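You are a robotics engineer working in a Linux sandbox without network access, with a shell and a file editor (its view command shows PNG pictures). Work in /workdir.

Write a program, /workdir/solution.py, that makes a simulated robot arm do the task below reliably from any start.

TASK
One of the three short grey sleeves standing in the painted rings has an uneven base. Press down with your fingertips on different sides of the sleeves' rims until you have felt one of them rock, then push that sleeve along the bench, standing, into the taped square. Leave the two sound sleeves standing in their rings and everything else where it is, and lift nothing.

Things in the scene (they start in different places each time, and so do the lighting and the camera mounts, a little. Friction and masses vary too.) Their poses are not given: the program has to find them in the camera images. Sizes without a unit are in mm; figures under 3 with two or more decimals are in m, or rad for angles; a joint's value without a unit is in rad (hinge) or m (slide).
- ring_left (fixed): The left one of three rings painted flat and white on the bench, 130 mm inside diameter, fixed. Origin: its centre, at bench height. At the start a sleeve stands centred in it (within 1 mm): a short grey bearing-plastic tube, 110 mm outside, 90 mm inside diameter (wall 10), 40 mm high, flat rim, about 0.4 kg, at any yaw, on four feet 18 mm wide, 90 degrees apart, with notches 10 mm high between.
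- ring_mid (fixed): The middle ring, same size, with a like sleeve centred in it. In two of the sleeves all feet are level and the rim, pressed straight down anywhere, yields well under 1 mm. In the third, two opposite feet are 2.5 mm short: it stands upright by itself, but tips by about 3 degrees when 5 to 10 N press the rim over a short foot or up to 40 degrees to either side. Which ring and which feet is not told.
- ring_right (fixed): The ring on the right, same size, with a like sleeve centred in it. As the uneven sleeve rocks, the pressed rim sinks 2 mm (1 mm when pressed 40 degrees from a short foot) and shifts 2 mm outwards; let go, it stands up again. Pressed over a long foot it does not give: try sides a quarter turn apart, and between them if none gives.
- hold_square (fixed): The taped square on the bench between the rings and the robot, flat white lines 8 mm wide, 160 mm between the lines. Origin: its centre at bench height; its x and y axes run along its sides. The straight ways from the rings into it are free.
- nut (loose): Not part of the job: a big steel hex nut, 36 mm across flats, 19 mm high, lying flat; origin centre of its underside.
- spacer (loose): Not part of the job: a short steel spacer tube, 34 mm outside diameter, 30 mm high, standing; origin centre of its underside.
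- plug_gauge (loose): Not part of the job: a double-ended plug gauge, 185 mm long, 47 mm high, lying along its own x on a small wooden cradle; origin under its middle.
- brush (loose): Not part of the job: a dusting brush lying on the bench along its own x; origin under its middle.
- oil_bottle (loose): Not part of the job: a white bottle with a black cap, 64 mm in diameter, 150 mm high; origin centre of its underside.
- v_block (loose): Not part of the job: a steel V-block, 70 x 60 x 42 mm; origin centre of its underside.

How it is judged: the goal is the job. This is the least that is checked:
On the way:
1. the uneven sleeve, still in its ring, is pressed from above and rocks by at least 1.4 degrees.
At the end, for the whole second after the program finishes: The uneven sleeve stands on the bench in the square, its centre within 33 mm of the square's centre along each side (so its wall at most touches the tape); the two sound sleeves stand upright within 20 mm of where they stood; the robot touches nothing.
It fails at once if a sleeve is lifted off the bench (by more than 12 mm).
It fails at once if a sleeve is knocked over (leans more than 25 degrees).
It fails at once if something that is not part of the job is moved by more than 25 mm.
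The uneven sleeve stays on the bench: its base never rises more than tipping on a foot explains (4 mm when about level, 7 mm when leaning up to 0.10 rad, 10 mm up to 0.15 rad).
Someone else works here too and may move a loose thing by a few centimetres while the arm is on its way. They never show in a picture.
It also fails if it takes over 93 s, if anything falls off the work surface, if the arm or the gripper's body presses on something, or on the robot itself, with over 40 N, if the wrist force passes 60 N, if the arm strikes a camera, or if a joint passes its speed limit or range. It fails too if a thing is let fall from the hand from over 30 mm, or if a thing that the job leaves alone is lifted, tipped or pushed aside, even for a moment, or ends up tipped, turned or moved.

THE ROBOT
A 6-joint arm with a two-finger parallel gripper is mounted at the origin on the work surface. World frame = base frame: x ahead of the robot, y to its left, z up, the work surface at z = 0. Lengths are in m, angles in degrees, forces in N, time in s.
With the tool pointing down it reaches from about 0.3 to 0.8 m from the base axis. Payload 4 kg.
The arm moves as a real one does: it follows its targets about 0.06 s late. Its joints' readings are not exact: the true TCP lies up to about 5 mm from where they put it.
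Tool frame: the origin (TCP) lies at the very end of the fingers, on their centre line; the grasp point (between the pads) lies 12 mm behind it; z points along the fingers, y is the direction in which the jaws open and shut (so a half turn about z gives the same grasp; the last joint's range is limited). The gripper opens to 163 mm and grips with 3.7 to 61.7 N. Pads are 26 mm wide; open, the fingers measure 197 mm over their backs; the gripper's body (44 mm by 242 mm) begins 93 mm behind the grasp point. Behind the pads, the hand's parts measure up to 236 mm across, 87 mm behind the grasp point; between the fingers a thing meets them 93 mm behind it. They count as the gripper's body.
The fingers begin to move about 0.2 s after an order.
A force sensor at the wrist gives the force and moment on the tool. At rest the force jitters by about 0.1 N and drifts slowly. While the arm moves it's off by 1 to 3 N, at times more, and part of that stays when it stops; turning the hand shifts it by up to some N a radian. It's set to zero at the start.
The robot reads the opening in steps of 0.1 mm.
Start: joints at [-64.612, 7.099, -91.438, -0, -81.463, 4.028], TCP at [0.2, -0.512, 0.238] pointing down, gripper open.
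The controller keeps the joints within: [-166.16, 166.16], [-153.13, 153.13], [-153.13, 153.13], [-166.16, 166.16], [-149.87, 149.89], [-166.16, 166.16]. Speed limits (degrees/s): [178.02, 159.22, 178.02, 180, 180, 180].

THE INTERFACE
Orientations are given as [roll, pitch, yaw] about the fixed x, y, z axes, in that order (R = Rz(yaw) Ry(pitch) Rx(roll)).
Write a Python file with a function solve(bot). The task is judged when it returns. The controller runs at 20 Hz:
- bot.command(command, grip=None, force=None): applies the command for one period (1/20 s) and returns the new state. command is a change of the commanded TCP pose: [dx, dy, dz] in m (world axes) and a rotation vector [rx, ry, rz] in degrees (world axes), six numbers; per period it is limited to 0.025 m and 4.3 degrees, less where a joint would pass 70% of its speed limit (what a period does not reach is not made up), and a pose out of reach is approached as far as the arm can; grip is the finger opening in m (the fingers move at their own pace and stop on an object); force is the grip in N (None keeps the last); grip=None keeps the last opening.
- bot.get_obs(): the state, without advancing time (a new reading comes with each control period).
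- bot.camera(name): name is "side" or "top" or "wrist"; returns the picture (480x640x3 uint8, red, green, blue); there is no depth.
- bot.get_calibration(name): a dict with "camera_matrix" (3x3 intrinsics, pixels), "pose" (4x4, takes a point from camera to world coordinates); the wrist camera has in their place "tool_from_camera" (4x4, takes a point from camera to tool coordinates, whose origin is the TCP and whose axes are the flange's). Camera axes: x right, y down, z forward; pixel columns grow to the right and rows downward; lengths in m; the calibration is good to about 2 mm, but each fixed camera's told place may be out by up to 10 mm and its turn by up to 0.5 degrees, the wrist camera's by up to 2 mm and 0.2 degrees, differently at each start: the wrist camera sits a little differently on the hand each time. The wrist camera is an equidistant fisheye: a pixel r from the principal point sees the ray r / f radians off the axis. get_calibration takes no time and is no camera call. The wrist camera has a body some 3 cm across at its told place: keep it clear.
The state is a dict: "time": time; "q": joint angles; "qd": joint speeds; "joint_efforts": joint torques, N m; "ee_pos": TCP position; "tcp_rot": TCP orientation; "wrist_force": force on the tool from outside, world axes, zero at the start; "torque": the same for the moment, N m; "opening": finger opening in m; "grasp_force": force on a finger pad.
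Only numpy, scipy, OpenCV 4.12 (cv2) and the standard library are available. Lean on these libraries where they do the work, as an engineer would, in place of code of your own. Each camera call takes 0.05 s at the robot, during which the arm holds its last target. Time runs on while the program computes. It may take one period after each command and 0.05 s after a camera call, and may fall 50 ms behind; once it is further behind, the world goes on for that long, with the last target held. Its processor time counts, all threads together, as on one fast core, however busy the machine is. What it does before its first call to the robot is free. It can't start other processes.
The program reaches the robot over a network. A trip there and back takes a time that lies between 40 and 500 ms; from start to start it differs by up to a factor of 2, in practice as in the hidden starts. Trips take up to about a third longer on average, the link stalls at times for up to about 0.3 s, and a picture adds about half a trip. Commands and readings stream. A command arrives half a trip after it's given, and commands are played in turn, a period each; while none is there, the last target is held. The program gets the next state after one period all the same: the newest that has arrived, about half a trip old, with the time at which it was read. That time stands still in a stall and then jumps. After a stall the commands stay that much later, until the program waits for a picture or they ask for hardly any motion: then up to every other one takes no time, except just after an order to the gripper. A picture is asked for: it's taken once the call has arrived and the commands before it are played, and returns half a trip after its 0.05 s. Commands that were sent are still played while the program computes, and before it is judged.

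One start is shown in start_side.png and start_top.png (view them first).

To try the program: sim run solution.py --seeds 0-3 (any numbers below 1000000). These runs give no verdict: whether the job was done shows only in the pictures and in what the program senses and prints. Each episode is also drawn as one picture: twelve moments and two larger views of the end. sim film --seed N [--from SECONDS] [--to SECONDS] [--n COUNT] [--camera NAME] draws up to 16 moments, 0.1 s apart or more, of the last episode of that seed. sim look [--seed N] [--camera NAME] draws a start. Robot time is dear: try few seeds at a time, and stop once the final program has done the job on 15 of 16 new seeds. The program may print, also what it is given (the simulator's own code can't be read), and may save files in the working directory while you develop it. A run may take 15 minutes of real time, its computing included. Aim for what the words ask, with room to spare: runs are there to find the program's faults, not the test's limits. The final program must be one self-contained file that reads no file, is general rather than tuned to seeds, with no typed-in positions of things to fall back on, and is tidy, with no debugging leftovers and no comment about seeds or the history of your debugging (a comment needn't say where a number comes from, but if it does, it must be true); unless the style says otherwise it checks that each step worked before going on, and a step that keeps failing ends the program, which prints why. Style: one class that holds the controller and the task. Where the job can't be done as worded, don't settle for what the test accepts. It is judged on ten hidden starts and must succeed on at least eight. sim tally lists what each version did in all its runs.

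View /workdir/start_side.png

View /workdir/start_top.png

```bash
cd /workdir; ls -la; sim --help; sim run --help; sim look --help; sim film --help; nproc
```

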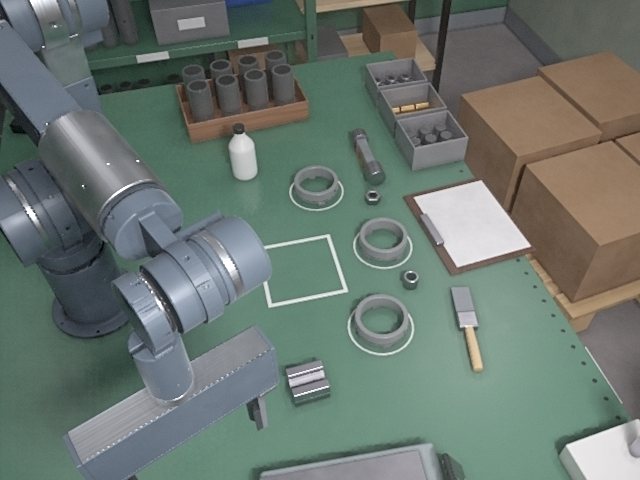

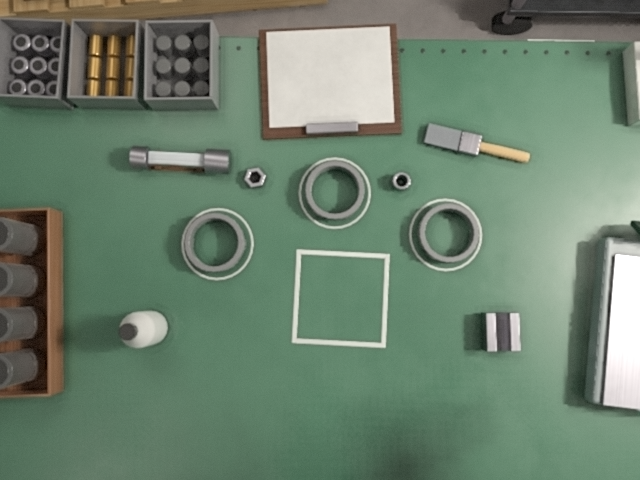

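```text
total 780
drwxr-xr-x  3 agent agent   4096 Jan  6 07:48 .
drwxr-xr-x 23 root  root    4096 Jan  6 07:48 ..
drwxr-xr-x  2 agent agent   4096 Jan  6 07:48 pics
-rw-r--r--  1 agent agent 415050 Jan  1  1970 start_side.png
-rw-r--r--  1 agent agent 367897 Jan  1  1970 start_top.png
usage: sim [-h] {run,look,film,tally} ...

positional arguments:
  {run,look,film,tally}

options:
  -h, --help            show this help message and exit
usage: sim run [-h] [--seeds SEEDS] [--film] program

positional arguments:
  program

options:
  -h, --help     show this help message and exit
  --seeds SEEDS
  --film
usage: sim look [-h] [--seed SEED] [--camera CAMERA]

options:
  -h, --help       show this help message and exit
  --seed SEED
  --camera CAMERA
usage: sim film [-h] [--seed SEED] [--from START] [--to STOP] [--n N]
                [--camera CAMERA]

options:
  -h, --help       show this help message and exit
  --seed SEED
  --from START
  --to STOP
  --n N
  --camera CAMERA
4
```

```bash
cd /workdir; for s in 1 2 3 4 5 6; do sim look --seed $s --camera top; done; sim look --seed 1 --camera wrist; sim look --seed 1 --camera side; ls pics; python3 -c "import cv2,scipy,numpy;print(cv2.__version__,scipy.__version__,numpy.__version__)"; python3 -c "import matplotlib"; sim tally
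```

```text
picture: /workdir/pics/look_1.png
picture: /workdir/pics/look_2.png
picture: /workdir/pics/look_3.png
picture: /workdir/pics/look_4.png
picture: /workdir/pics/look_5.png
picture: /workdir/pics/look_6.png
picture: /workdir/pics/look_7.png
picture: /workdir/pics/look_8.png
look_1.png
look_2.png
look_3.png
look_4.png
look_5.png
look_6.png
look_7.png
look_8.png
4.12.0 1.16.1 2.3.5
no runs yet
Traceback (most recent call last):
  File "<string>", line 1, in <module>
    import matplotlib
ModuleNotFoundError: No module named 'matplotlib'
```

```bash
cd /workdir; python3 -c "
import cv2,numpy as np
I=[cv2.imread(f'pics/look_{i}.png') for i in range(1,9)]
print([i.shape for i in I])
cv2.imwrite('m.png',np.vstack([np.hstack(I[2*i:2*i+2]) for i in range(4)]))"
```

View /workdir/m.png

```text
[(480, 640, 3), (480, 640, 3), (480, 640, 3), (480, 640, 3), (480, 640, 3), (480, 640, 3), (480, 640, 3), (480, 640, 3)]
```

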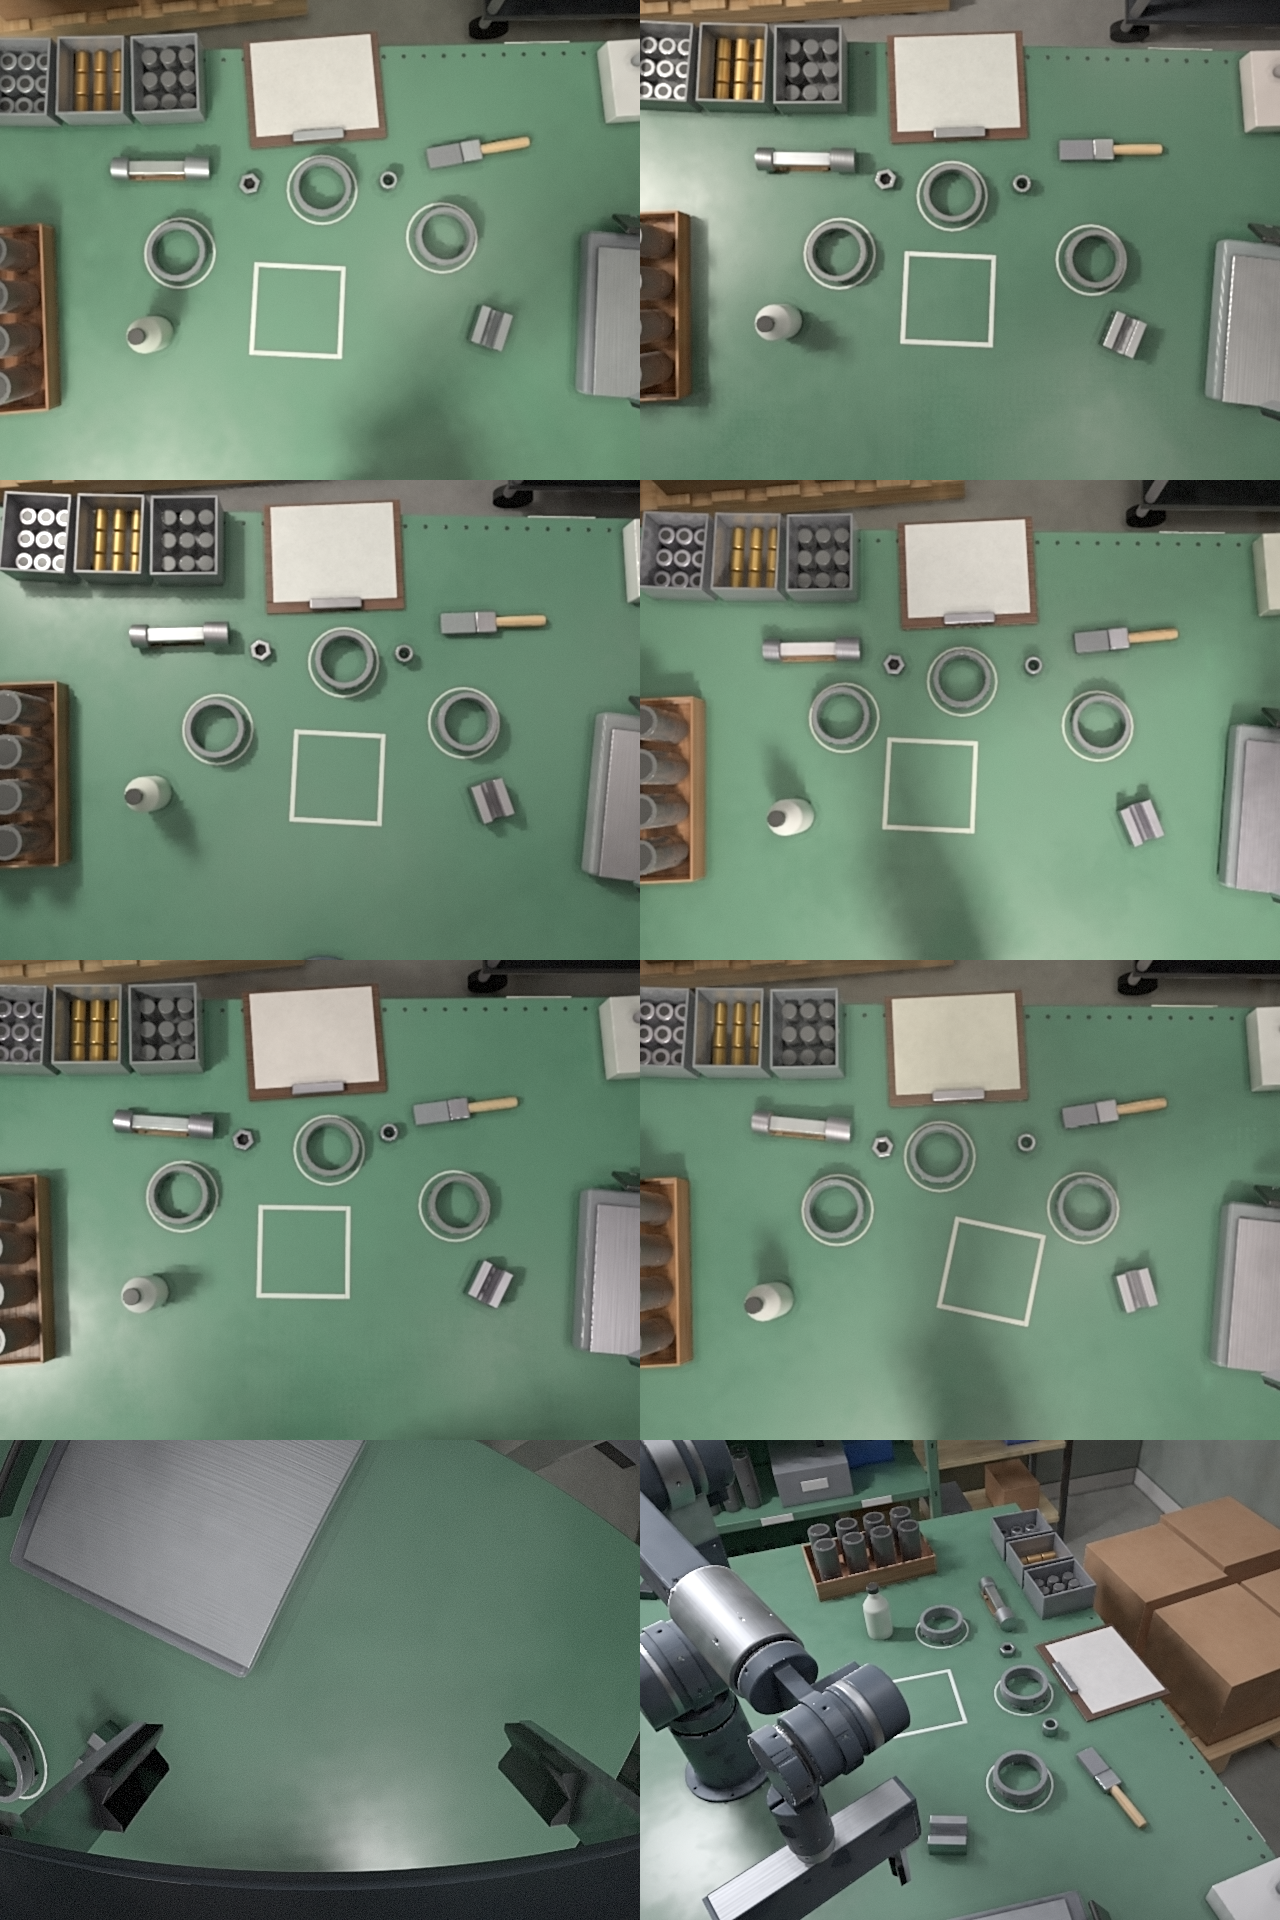

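```bash
cd /workdir; mkdir -p d; cat > p1.py <<'E'
import numpy as np, cv2, pickle
from scipy.spatial.transform import Rotation as Ro
np.set_printoptions(precision=4,suppress=True,linewidth=150)
def solve(bot):
    cal={n:bot.get_calibration(n) for n in ('top','side','wrist')}
    print(cal); s=bot.get_obs(); print(s)
    D={'cal':cal,'shots':[]}
    D['top']=bot.camera('top');D['side']=bot.camera('side')
    print(bot.get_obs()['time'])
    p=np.array(s['ee_pos']);r=np.array(s['tcp_rot'])
    R=Ro.from_euler('xyz',r,degrees=True) if r.shape==(3,) else Ro.from_matrix(r)
    K=np.array(cal['top']['camera_matrix']);T=np.array(cal['top']['pose'])
    def g(u,v):
        d=T[:3,:3]@np.linalg.solve(K,[u,v,1]);return T[:3,3]-d*T[2,3]/d[2]
    for uv in [(180,252),(322,189),(442,237),(298,310),(155,333)]: print(g(*uv))
    def go(q,yaw,n):
        nonlocal p,R
        R2=Ro.from_euler('xyz',[180,0,yaw],degrees=True)
        rv=(R2*R.inv()).as_rotvec(degrees=True);d=np.array(q)-p
        t=np.linspace(0,1,n+1);w=np.diff(t*t*(3-2*t))
        for k in w: s=bot.command(np.r_[d*k,rv*k],grip=0.0)
        for k in range(10): s=bot.command(np.zeros(6))
        p=np.array(q);R=R2
        im=bot.camera('wrist');s=bot.command(np.zeros(6));print(p,yaw,s['time'],s['ee_pos'],s['tcp_rot'],s['q'],s['wrist_force'],s['opening'])
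        D['shots'].append((im,s,bot.camera('side')))
    y0=R.as_euler('xyz',degrees=True)[2];print(y0)
    m=g(322,189)
    go([.45,-.05,.24],y0+45,50)
    y=round((y0+45)/90)*90
    go(m+[0,0,.15],y,30)
    go(m+[0,0,.08],y,20)
    go(m+[-.05,0,.06],y,20)
    go(m+[.05,0,.06],y,20)
    go(m+[0,0,.08],y+90,40)
    pickle.dump(D,open('d/p1.pkl','wb'))
    cv2.imwrite('m.png',np.vstack([np.hstack([a[0] for a in D['shots'][2*i:2*i+2]]) for i in range(3)])[:,:,::-1])
    cv2.imwrite('m2.png',np.vstack([np.hstack([a[2] for a in D['shots'][2*i:2*i+2]]) for i in range(3)])[:,:,::-1])
E
sim run p1.py --seeds 1
```

```text
seed 1: ran (17.73 s, 0.12 s of it while the program computed)
  peaks (forces smoothed over 0.04 s; joint_speed as a share of its limit): {'wrist_N': 1.01, 'joint_speed': 0.37}
  printed:
    {'top': {'camera_matrix': array([[650.4931,   0.    , 316.0581],
           [  0.    , 650.4931, 237.9122],
           [  0.    ,   0.    ,   1.    ]]), 'pose': array([[-0.02  , -0.9946,  0.1016,  0.4283],
           [-0.9998,  0.0204,  0.0036,  0.0117],
           [-0.0056, -0.1015, -0.9948,  1.2515],
           [ 0.    ,  0.    ,  0.    ,  1.    ]])}, 'side': {'camera_matrix': array([[599.8417,   0.    , 338.8543],
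           [  0.    , 599.8417, 245.8527],
           [  0.    ,   0.    ,   1.    ]]), 'pose': array([[ 0.9473, -0.2466,  0.2044,  0.2794],
           [-0.3196, -0.6868,  0.6528, -0.8854],
           [-0.0206, -0.6838, -0.7294,  1.0276],
           [ 0.    ,  0.    ,  0.    ,  1.    ]])}, 'wrist': {'camera_matrix': array([[408.2213,   0.    , 318.1822],
           [  0.    , 408.2213, 247.6435],
           [  0.    ,   0.    ,   1.    ]]), 'tool_from_camera': array([[-0.0011, -0.9672, -0.2539,  0.073 ],
           [ 1.    , -0.001 , -0.0004, -0.0088],
           [ 0.0002, -0.2539,  0.9672, -0.1738],
           [ 0.    ,  0.    ,  0.    ,  1.    ]])}}
    {'time': 0.0, 'q': array([-64.6124,   7.1248, -91.504 ,   0.0026, -81.4631,   4.028 ]), 'qd': array([ 0.0037,  0.0203, -0.0711, -0.0203,  0.0979,  0.0824]), 'joint_efforts': array([  0.0521, -28.6742,  23.5506,  -0.8919,   0.0544,   0.0473]), 'ee_pos': array([ 0.2001, -0.5117,  0.2377]), 'tcp_rot': array([179.9961,   0.0918, -68.6408]), 'wrist_force': array([0., 0., 0.]), 'torque': array([0.0052, 0.0035, 0.002 ]), 'grasp_force': 0.0, 'opening': 0.163308}
    0.475
    [0.5342 0.2795 0.    ]
    [0.6517 0.0027 0.    ]
    [ 0.5529 -0.2271  0.    ]
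    [0.4183 0.0535 0.    ]
    [0.3801 0.3271 0.    ]
    -68.64082464455878
    [ 0.45 -0.05  0.24] -23.640824644558776 3.8333 [ 0.4502 -0.0499  0.2409] [-179.9615   -0.0879  -23.5975] [  -1.4348   -8.5332 -106.6535    0.0025  -81.7838   22.1623] [ 0.803   1.4944 -0.2341] 0.000496
    [0.6517 0.0027 0.15  ] 0 6.4833 [0.6525 0.0021 0.1515] [179.9866  -0.2066   0.0056] [  3.5931  25.7612 -78.9617  -0.0272 -75.0718   3.5945] [ 0.8194  2.2687 -0.2548] 0.000496
    [0.6517 0.0027 0.08  ] 0 8.6083 [0.6515 0.0021 0.0801] [179.9761  -0.0225   0.0093] [  3.5941  29.3744 -82.553   -0.0272 -68.0516   3.595 ] [0.9041 2.1266 0.2938] 0.000496
    [0.6017 0.0027 0.06  ] 0 10.75 [0.6016 0.0023 0.0609] [-179.9933   -0.0923    0.0024] [  3.8961  23.3209 -93.0614   0.0005 -63.5251   3.8935] [1.1379 2.3261 0.222 ] 0.000496
    [0.7017 0.0027 0.06  ] 0 12.8417 [0.7021 0.0023 0.061 ] [-179.9925   -0.1168   -0.0013] [  3.3393  38.0658 -72.4863   0.0007 -69.3308   3.3404] [0.8027 2.5482 0.1413] 0.000496
    [0.6517 0.0027 0.08  ] 90 15.9583 [0.6518 0.0022 0.0811] [179.9935  -0.0907  90.0045] [  3.5427  29.3671 -82.4294   0.0971 -68.1915 -86.4978] [-2.0632  3.5893 -0.0334] 0.000496
seed 1 drawn, picture: /workdir/pics/film_1_1.png
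1 run
```

View /workdir/m.png

View /workdir/m2.png

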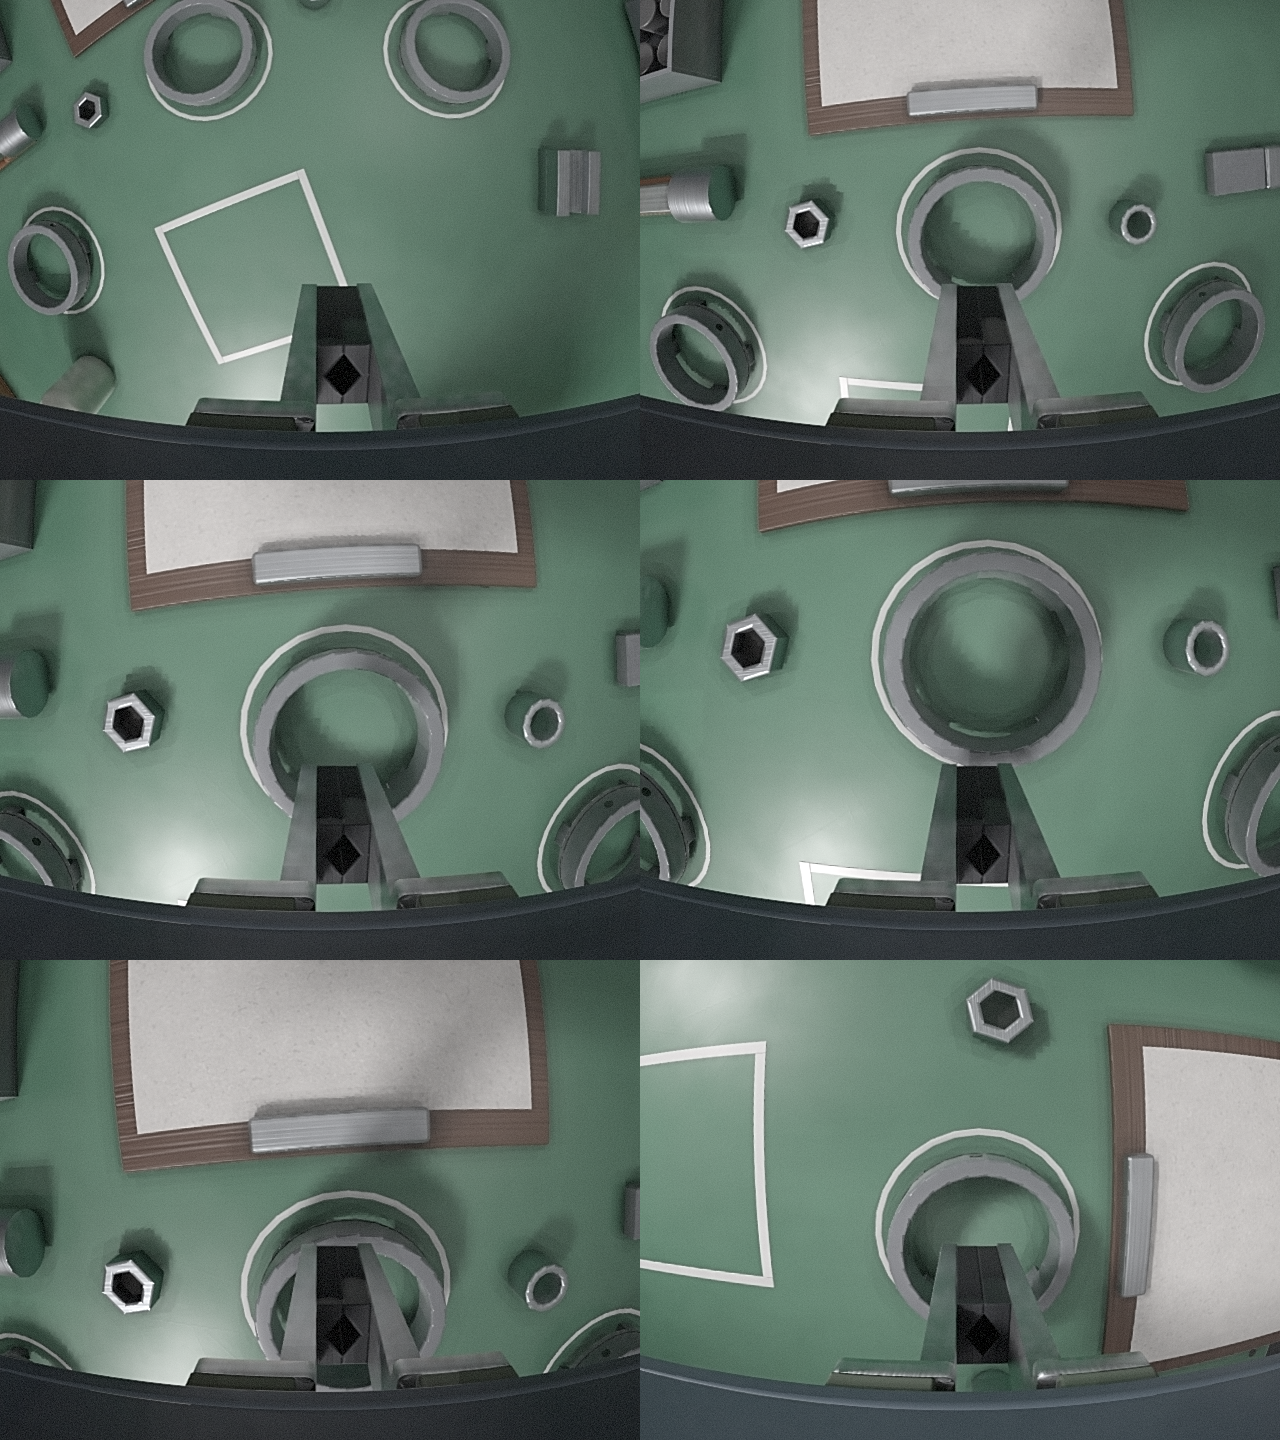

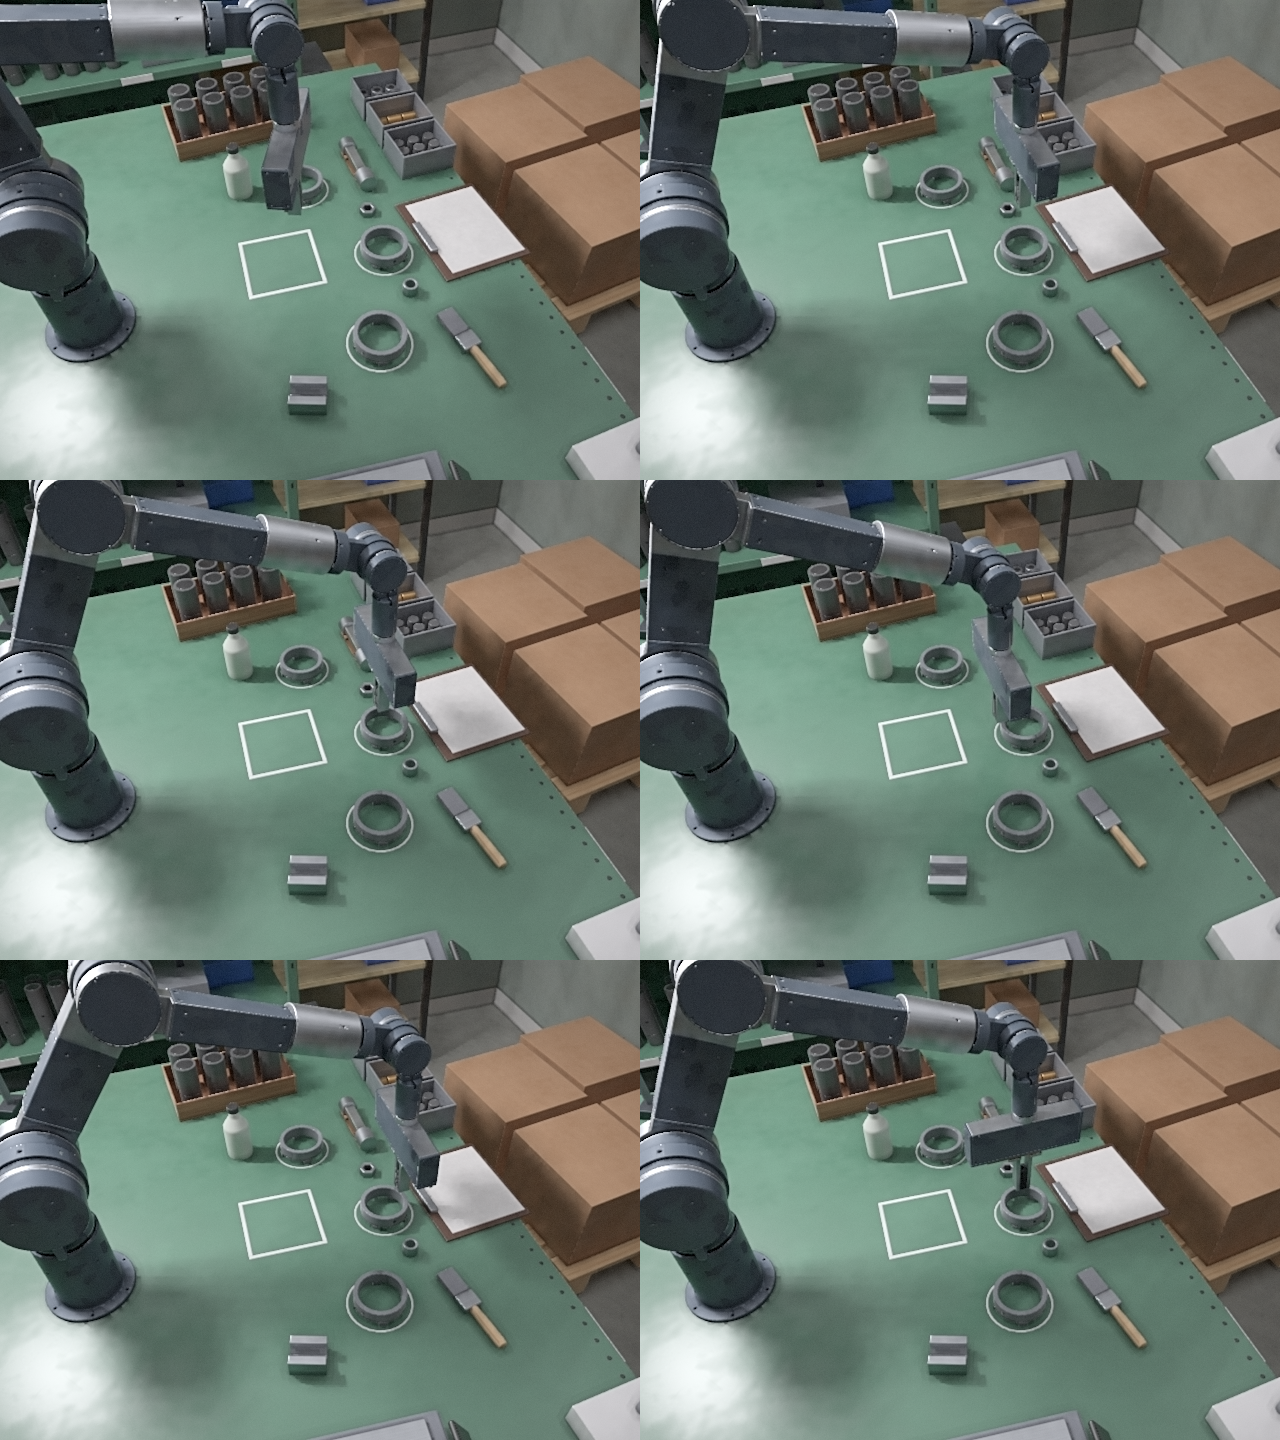

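```bash
cd /workdir; cat > v1.py <<'E'
import numpy as np, cv2, pickle
from scipy.spatial.transform import Rotation as Ro
D=pickle.load(open('d/p1.pkl','rb'));cal=D['cal']
def plan(im,K,T,fish,c,half,z,res):
    a=np.arange(-half,half+res/2,res)
    X,Y=np.meshgrid(c[0]+a,c[1]+a)
    P=(np.stack([X,Y,np.full_like(X,z)],-1)-T[:3,3])@T[:3,:3]
    r=np.hypot(P[...,0],P[...,1])+1e-12
    s=np.arctan2(r,P[...,2])/r if fish else 1/P[...,2]
    return cv2.remap(im,(K[0,0]*P[...,0]*s+K[0,2]).astype('f'),(K[1,1]*P[...,1]*s+K[1,2]).astype('f'),cv2.INTER_LINEAR)
o=[]
for im,s,_ in D['shots']:
    T=np.eye(4);T[:3,:3]=Ro.from_euler('xyz',s['tcp_rot'],degrees=True).as_matrix();T[:3,3]=s['ee_pos']
    v=plan(im,cal['wrist']['camera_matrix'],T@cal['wrist']['tool_from_camera'],1,[.6517,.0027],.09,.04,.0004)
    for r in(45,55):cv2.circle(v,(225,225),int(r/.4),(255,0,0))
    o.append(v)
cv2.imwrite('m.png',np.vstack([np.hstack(o[:3]),np.hstack(o[3:])])[:,:,::-1])
v=plan(D['top'],cal['top']['camera_matrix'],cal['top']['pose'],0,[.5,0],.45,0,.001)
cv2.imwrite('m2.png',v[:,:,::-1])
E
python3 v1.py
```

View /workdir/m.png

View /workdir/m2.png

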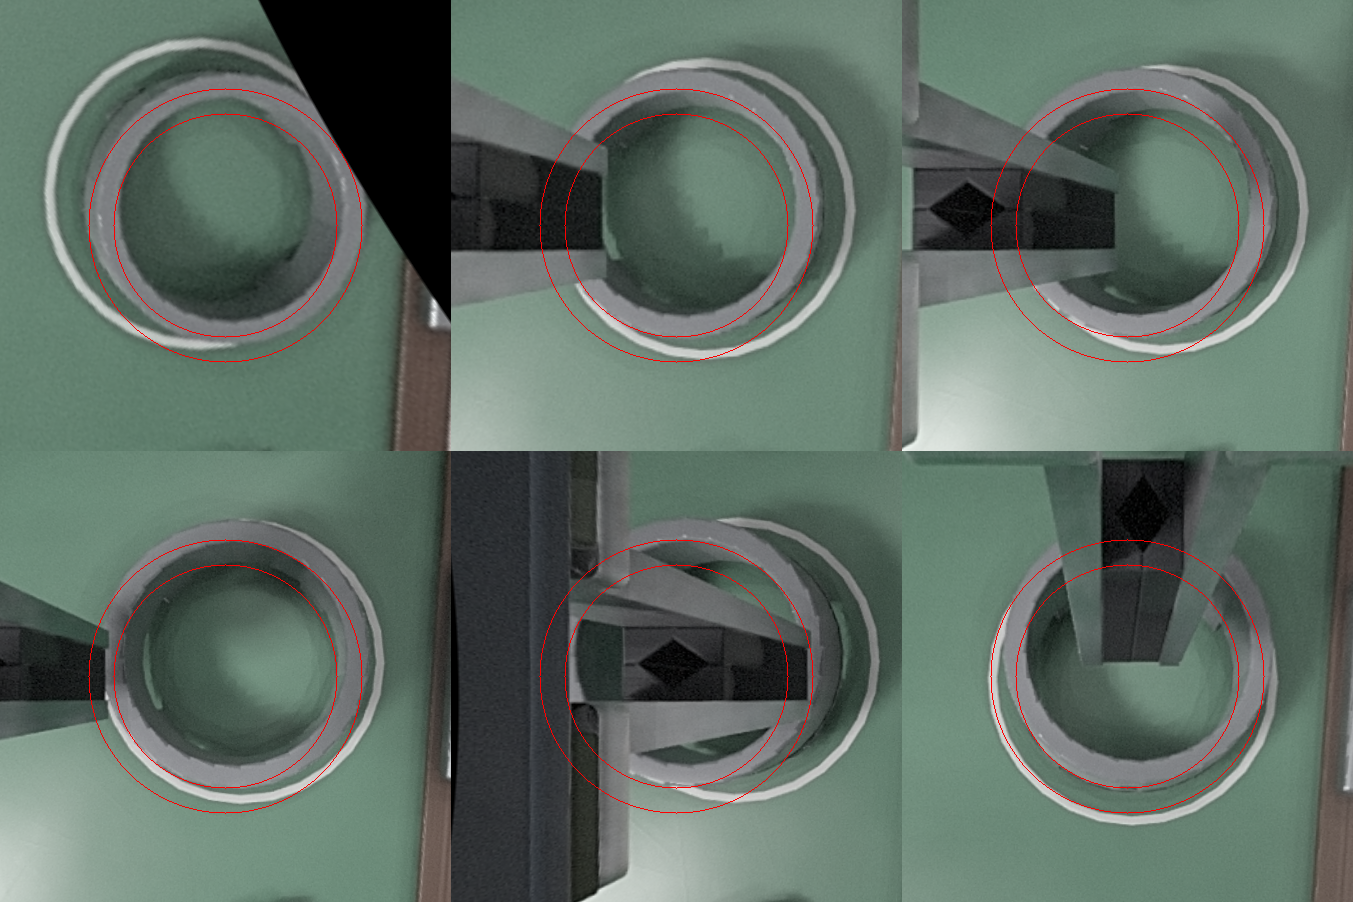

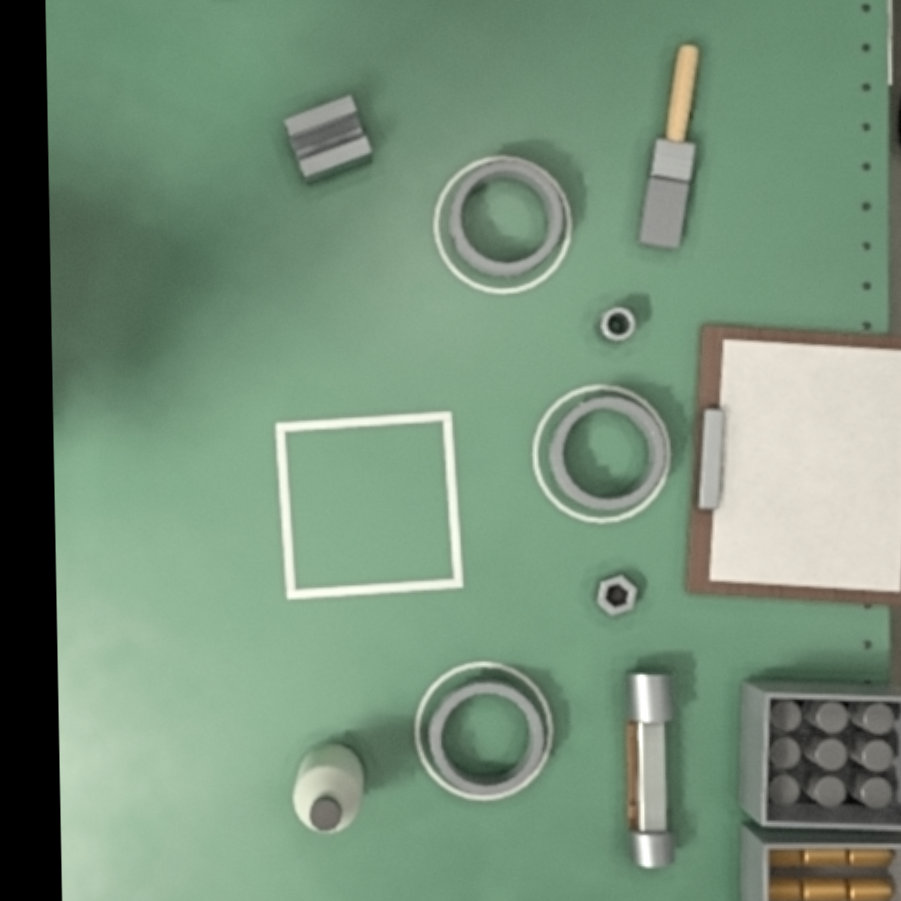

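```bash
cd /workdir; cat > base.py <<'E'
import cv2
import numpy as np
from scipy.optimize import least_squares
from scipy.spatial.transform import Rotation

PERIOD = 0.05
RIM_IN, RIM_OUT, RIM_Z = 0.045, 0.055, 0.040
RING_RADIUS = 0.067
SQUARE_SIDE = 0.168

class Job:
    def __init__(self, bot):
        self.bot = bot
        self.calibration = {n: bot.get_calibration(n) for n in ("top", "wrist")}
        self.state = bot.get_obs()
        self.target = np.array(self.state["ee_pos"], float)
        self.turn = Rotation.from_euler("xyz", self.state["tcp_rot"], degrees=True)

    def step(self, shift=(0, 0, 0), spin=(0, 0, 0)):
        self.state = self.bot.command(np.r_[shift, spin], grip=0.0)
        self.target = self.target + shift
        return self.state

    def move(self, goal, speed=0.3, accel=0.8, yaw=0.0):
        shift = np.asarray(goal) - self.target
        turn = Rotation.from_euler("xyz", [180, 0, yaw], degrees=True)
        spin = (turn * self.turn.inv()).as_rotvec(degrees=True)
        length = np.linalg.norm(shift)
        duration = max(1.5 * length / speed, np.sqrt(6 * length / accel), np.linalg.norm(spin) / 40)
        t = np.linspace(0, 1, int(duration / PERIOD) + 2)
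        for share in np.diff(t * t * (3 - 2 * t)):
            self.step(share * shift, share * spin)
        self.turn = turn

    def shoot(self, name):
        image = self.bot.camera(name)
        cal = self.calibration[name]
        if name == "wrist":
            s = self.step()
            tool = np.eye(4)
            tool[:3, :3] = Rotation.from_euler("xyz", s["tcp_rot"], degrees=True).as_matrix()
            tool[:3, 3] = s["ee_pos"]
            return image, np.asarray(cal["camera_matrix"]), tool @ cal["tool_from_camera"], True
        return image, np.asarray(cal["camera_matrix"]), np.asarray(cal["pose"]), False

    @staticmethod
    def plan_view(shot, centre, half, z, res):
        image, k, pose, fisheye = shot
        n = round(half / res)
        axis = np.arange(-n, n + 1) * res
        x, y = np.meshgrid(centre[0] + axis, centre[1] + axis)
        p = (np.dstack([x, y, np.full_like(x, z)]) - pose[:3, 3]) @ pose[:3, :3]
        r = np.hypot(p[..., 0], p[..., 1]) + 1e-12
        scale = np.arctan2(r, p[..., 2]) / r if fisheye else 1 / p[..., 2]
        uv = p[..., :2] * scale[..., None] * np.diag(k)[:2] + k[:2, 2]
        return cv2.remap(image, uv.astype(np.float32), None, cv2.INTER_LINEAR).astype(np.float32)

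    @staticmethod
    def white_lines(view, res):
        size = int(0.014 / res) | 1
        kernel = cv2.getStructuringElement(cv2.MORPH_ELLIPSE, (size, size))
        return np.clip(cv2.morphologyEx(view[..., 0], cv2.MORPH_TOPHAT, kernel), 0, 50)

    @staticmethod
    def match(feature, template):
        n = template.shape[0] // 2
        return np.pad(cv2.matchTemplate(feature, template.astype(np.float32), cv2.TM_CCOEFF_NORMED), n)

    @staticmethod
    def peak(score, centre, res):
        _, best, _, at = cv2.minMaxLoc(score)
        return best, np.asarray(centre[:2]) + (np.array(at) - score.shape[0] // 2) * res, at

    @staticmethod
    def grid(half, res):
        n = round(half / res)
        return np.meshgrid(*2 * [np.arange(-n, n + 1) * res])

    def find_rings(self, shot):
        centre, res = (0.5, 0.0), 0.002
        lines = self.white_lines(self.plan_view(shot, centre, 0.48, 0, res), res)
        r = np.hypot(*self.grid(0.076, res))
        score = self.match(lines, np.exp(-((r - RING_RADIUS) / 0.003) ** 2))
        rings = []
        for _ in range(4):
            best, xy, at = self.peak(score, centre, res)
            cv2.circle(score, at, round(0.1 / res), 0, -1)
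            rings.append((best, xy))
        return rings

    def find_square(self, shot, centre, half):
        res = 0.002
        lines = self.white_lines(self.plan_view(shot, centre, half, 0, res), res)
        x, y = self.grid(0.125, res)
        found = []
        for a in np.radians(np.arange(-45, 45, 3)):
            d = np.maximum(abs(x * np.cos(a) + y * np.sin(a)), abs(y * np.cos(a) - x * np.sin(a)))
            score = self.match(lines, np.exp(-((d - SQUARE_SIDE / 2) / 0.005) ** 2))
            found.append((*self.peak(score, centre, res)[:2], a))
        return max(found, key=lambda f: f[0])

    def find_rim(self, shot, guess):
        res = 0.001
        view = self.plan_view(shot, guess, 0.12, RIM_Z, res)
        green = view[..., 1] - (view[..., 0] + view[..., 2]) / 2
        grey = np.clip(1 - green / (0.12 * view[..., 1] + 1), 0, 1) * np.clip(view[..., 2] / 90, 0, 1)
        r = np.hypot(*self.grid(0.062, res))
        best, centre, _ = self.peak(self.match(grey, (r > RIM_IN) & (r < RIM_OUT)), guess, res)
        res, rays = 0.00025, 120
        angle = np.arange(rays) * 2 * np.pi / rays
        for window in (0.004, 0.002):
            view = self.plan_view(shot, centre, 0.055, RIM_Z, res)
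            n = view.shape[0] // 2
            polar = cv2.warpPolar(cv2.GaussianBlur(view[..., 0] + view[..., 2] - view[..., 1], (0, 0), 2), (n, rays), (n, n), n, cv2.INTER_LINEAR)
            lo, hi = round((RIM_IN - window) / res), round((RIM_IN + window) / res)
            radius = (lo + np.gradient(polar, axis=1)[:, lo:hi].argmax(1)) * res
            edge = centre + radius[:, None] * np.c_[np.cos(angle), np.sin(angle)]
            fit = least_squares(lambda c: np.linalg.norm(edge - c[:2], axis=1) - c[2], [*centre, RIM_IN], loss="cauchy", f_scale=0.0004, x_scale=0.001)
            centre = fit.x[:2]
        camera = shot[2][:3, 3]
        rim = camera + (np.r_[centre, RIM_Z] - camera) * RIM_IN / fit.x[2]
        return rim, best, np.mean(abs(fit.fun) < 0.0007)
E
cat > v2.py <<'E'
from base import *
import pickle,time
D=pickle.load(open('d/p1.pkl','rb'));cal=D['cal']
j=Job.__new__(Job)
for im in [D['top']]+[cv2.imread(f'pics/look_{i}.png')[:,:,::-1].copy() for i in range(2,7)]:
    sh=(im,cal['top']['camera_matrix'],cal['top']['pose'],False)
    t=time.process_time();print([(round(b,2),xy.round(3)) for b,xy in j.find_rings(sh)],j.find_square(sh,(.5,0),.4),time.process_time()-t)
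for im,s,_ in D['shots']:
    T=np.eye(4);T[:3,:3]=Rotation.from_euler('xyz',s['tcp_rot'],degrees=True).as_matrix();T[:3,3]=s['ee_pos']
    sh=(im,cal['wrist']['camera_matrix'],T@cal['wrist']['tool_from_camera'],True)
    t=time.process_time();print(j.find_rim(sh,np.array([.6517,.0027])),time.process_time()-t)
E
python3 v2.py
```

```text
[(0.66, array([ 0.552, -0.226])), (0.65, array([0.534, 0.28 ])), (0.64, array([0.652, 0.004])), (0.24, array([0.904, 0.312]))] (0.9317017197608948, array([0.418, 0.054]), np.float64(-0.05235987755982989)) 0.07673262299999994
[(0.67, array([0.64 , 0.024])), (0.65, array([0.532, 0.242])), (0.6, array([ 0.51 , -0.242])), (0.26, array([0.898, 0.306]))] (0.9430072903633118, array([0.44 , 0.034]), np.float64(-0.05235987755982989)) 0.06811121900000006
[(0.68, array([ 0.666, -0.038])), (0.67, array([ 0.542, -0.268])), (0.65, array([0.538, 0.208])), (0.27, array([0.67, 0.2 ]))] (0.936534583568573, array([ 0.442, -0.022]), np.float64(-0.05235987755982989)) 0.069183467
[(0.7, array([0.628, 0.004])), (0.62, array([ 0.536, -0.256])), (0.6, array([0.562, 0.234])), (0.24, array([0.904, 0.282]))] (0.9066435098648071, array([0.428, 0.068]), np.float64(-0.05235987755982989)) 0.06816278600000003
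[(0.72, array([ 0.65, -0.01])), (0.7, array([0.566, 0.276])), (0.66, array([ 0.536, -0.25 ])), (0.23, array([0.898, 0.314]))] (0.9320984482765198, array([0.454, 0.042]), np.float64(-0.05235987755982989)) 0.06889099500000007
[(0.68, array([ 0.532, -0.228])), (0.66, array([0.638, 0.048])), (0.65, array([0.538, 0.246])), (0.25, array([ 0.39 , -0.062]))] (0.9185155630111694, array([ 0.414, -0.048]), np.float64(-0.20943951023931956)) 0.069048958
(array([ 0.65446354, -0.00360901,  0.03853529]), 0.7770036458969116, np.float64(0.9416666666666667)) 0.028325778999999995
(array([ 0.65429703, -0.00613049,  0.03872282]), 0.7182378172874451, np.float64(0.7583333333333333)) 0.025677690999999836
(array([ 0.65541427, -0.00652163,  0.038755  ]), 0.7190702557563782, np.float64(0.675)) 0.02567157099999995
(array([ 0.65556713, -0.00640609,  0.03932651]), 0.8022102117538452, np.float64(0.8833333333333333)) 0.025044819000000107
(array([ 0.6556428 , -0.00695353,  0.03939212]), 0.395429402589798, np.float64(0.6333333333333333)) 0.02485399799999999
(array([ 0.65611192, -0.00849312,  0.04010765]), 0.6417187452316284, np.float64(0.825)) 0.02462702800000005
```

```bash
cd /workdir; cat base.py > p2.py; cat >> p2.py <<'E'
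import pickle
np.set_printoptions(precision=4,suppress=True,linewidth=150)
def solve(bot):
    j=Job(bot); L=[]; shots=[]
    top=j.shoot('top')
    rings=sorted([xy for b,xy in j.find_rings(top)[:3]],key=lambda p:p[1])
    sq=j.find_square(top,(.5,0),.4)[1]
    for i,c in enumerate(rings):
        w=(sq-c)/np.linalg.norm(sq-c)
        yaw=np.degrees(np.arctan2(w[1],w[0]))%360-90
        ex=np.array([np.cos(np.radians(yaw)),np.sin(np.radians(yaw))])
        if i==0: j.move([*(c-.06*ex),.2],yaw=yaw)
        j.move([*(c-.06*ex),.07],yaw=yaw)
        for k in range(4): j.step()
        sh=j.shoot('wrist');shots.append(sh)
        rim,a,b=j.find_rim(sh,c);print(c,yaw,rim,a,b,j.state['time'],j.state['ee_pos']-j.target)
        j.move([*j.target[:2],.055],yaw=yaw)
        for th in (-67.5,-22.5,22.5,67.5):
            t=np.radians(th)
            xy=rim[:2]+w*(.047*np.cos(t)+.0155)+ex*(.047*np.sin(t)+.013*np.sign(t))
            j.move([*xy,j.target[2]],yaw=yaw)
            j.move([*xy,rim[2]+.003],yaw=yaw)
            log=[]
            def st(d):
                s=j.step([0,0,d]);log.append([s['time'],j.target[2],*s['ee_pos'],*s['wrist_force'],*s['torque']]);return s
            for k in range(7): s=st(0)
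            f0=s['wrist_force'][2]
            while j.target[2]>rim[2]-.008 and st(-.00012)['wrist_force'][2]-f0<9: pass
            for k in range(8): st(0)
            L.append((i,th,rim,np.array(log)))
            j.move([*xy,rim[2]+.008],yaw=yaw)
            pickle.dump((L,shots),open('d/p2.pkl','wb'))
        j.move([*xy,.07],yaw=yaw)
E
sim run p2.py --seeds 1
cat > pl.py <<'E'
import pickle,numpy as np,cv2,sys
L=pickle.load(open(sys.argv[1],'rb'))[0]
W,H=400,330
im=np.full((H*((len(L)+3)//4),W*4,3),255,np.uint8)
for n,(i,th,rim,g) in enumerate(L):
    p=im[H*(n//4):H*(n//4+1),W*(n%4):W*(n%4+1)]
    X=lambda z:((rim[2]+.004-z)*1000*36).astype(int); Y=lambda f:(H-50-f*12).astype(int)
    for k in range(12):cv2.line(p,(k*36,0),(k*36,H),(220,220,220) if k else 0)
    for f in range(0,25,5):cv2.line(p,(0,H-50-f*12),(W,H-50-f*12),(220,220,220))
    f=g[:,5:8]-g[6,5:8]
    for z,ff,c in((g[:,4],f[:,2],(0,0,255)),(g[:,1],f[:,2],(255,0,0)),(g[:,4],np.hypot(f[:,0],f[:,1]),(0,160,0))):
        pts=np.c_[X(z),Y(ff)];cv2.polylines(p,[pts],False,c)
        for q in pts:cv2.circle(p,tuple(map(int,q)),1,c,-1)
    cv2.putText(p,f'{i} {th} rim {rim[2]*1000:.1f}',(10,20),0,.6,0)
cv2.imwrite('m.png',im)
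E
python3 pl.py d/p2.pkl
```

View /workdir/m.png

```text
seed 1: ran (68.53 s)
  peaks (forces smoothed over 0.04 s; joint_speed as a share of its limit): {'wrist_N': 15.89, 'joint_speed': 0.25}
  printed:
    [ 0.552 -0.226] 25.574444772100108 [ 0.5575 -0.237   0.0401] 0.8059859275817871 0.9166666666666666 4.15 [-0.0001  0.      0.0002]
    [0.652 0.004] 77.93869054295553 [ 0.6553 -0.0086  0.0389] 0.7411314249038696 0.9916666666666667 25.9583 [0.0004 0.0001 0.0012]
    [0.534 0.28 ] 152.82973422567716 [0.5383 0.2672 0.0389] 0.7660601735115051 0.9833333333333333 49.1583 [ 0.0002 -0.0009  0.0008]
seed 1 drawn, picture: /workdir/pics/film_2_1.png
1 run
```

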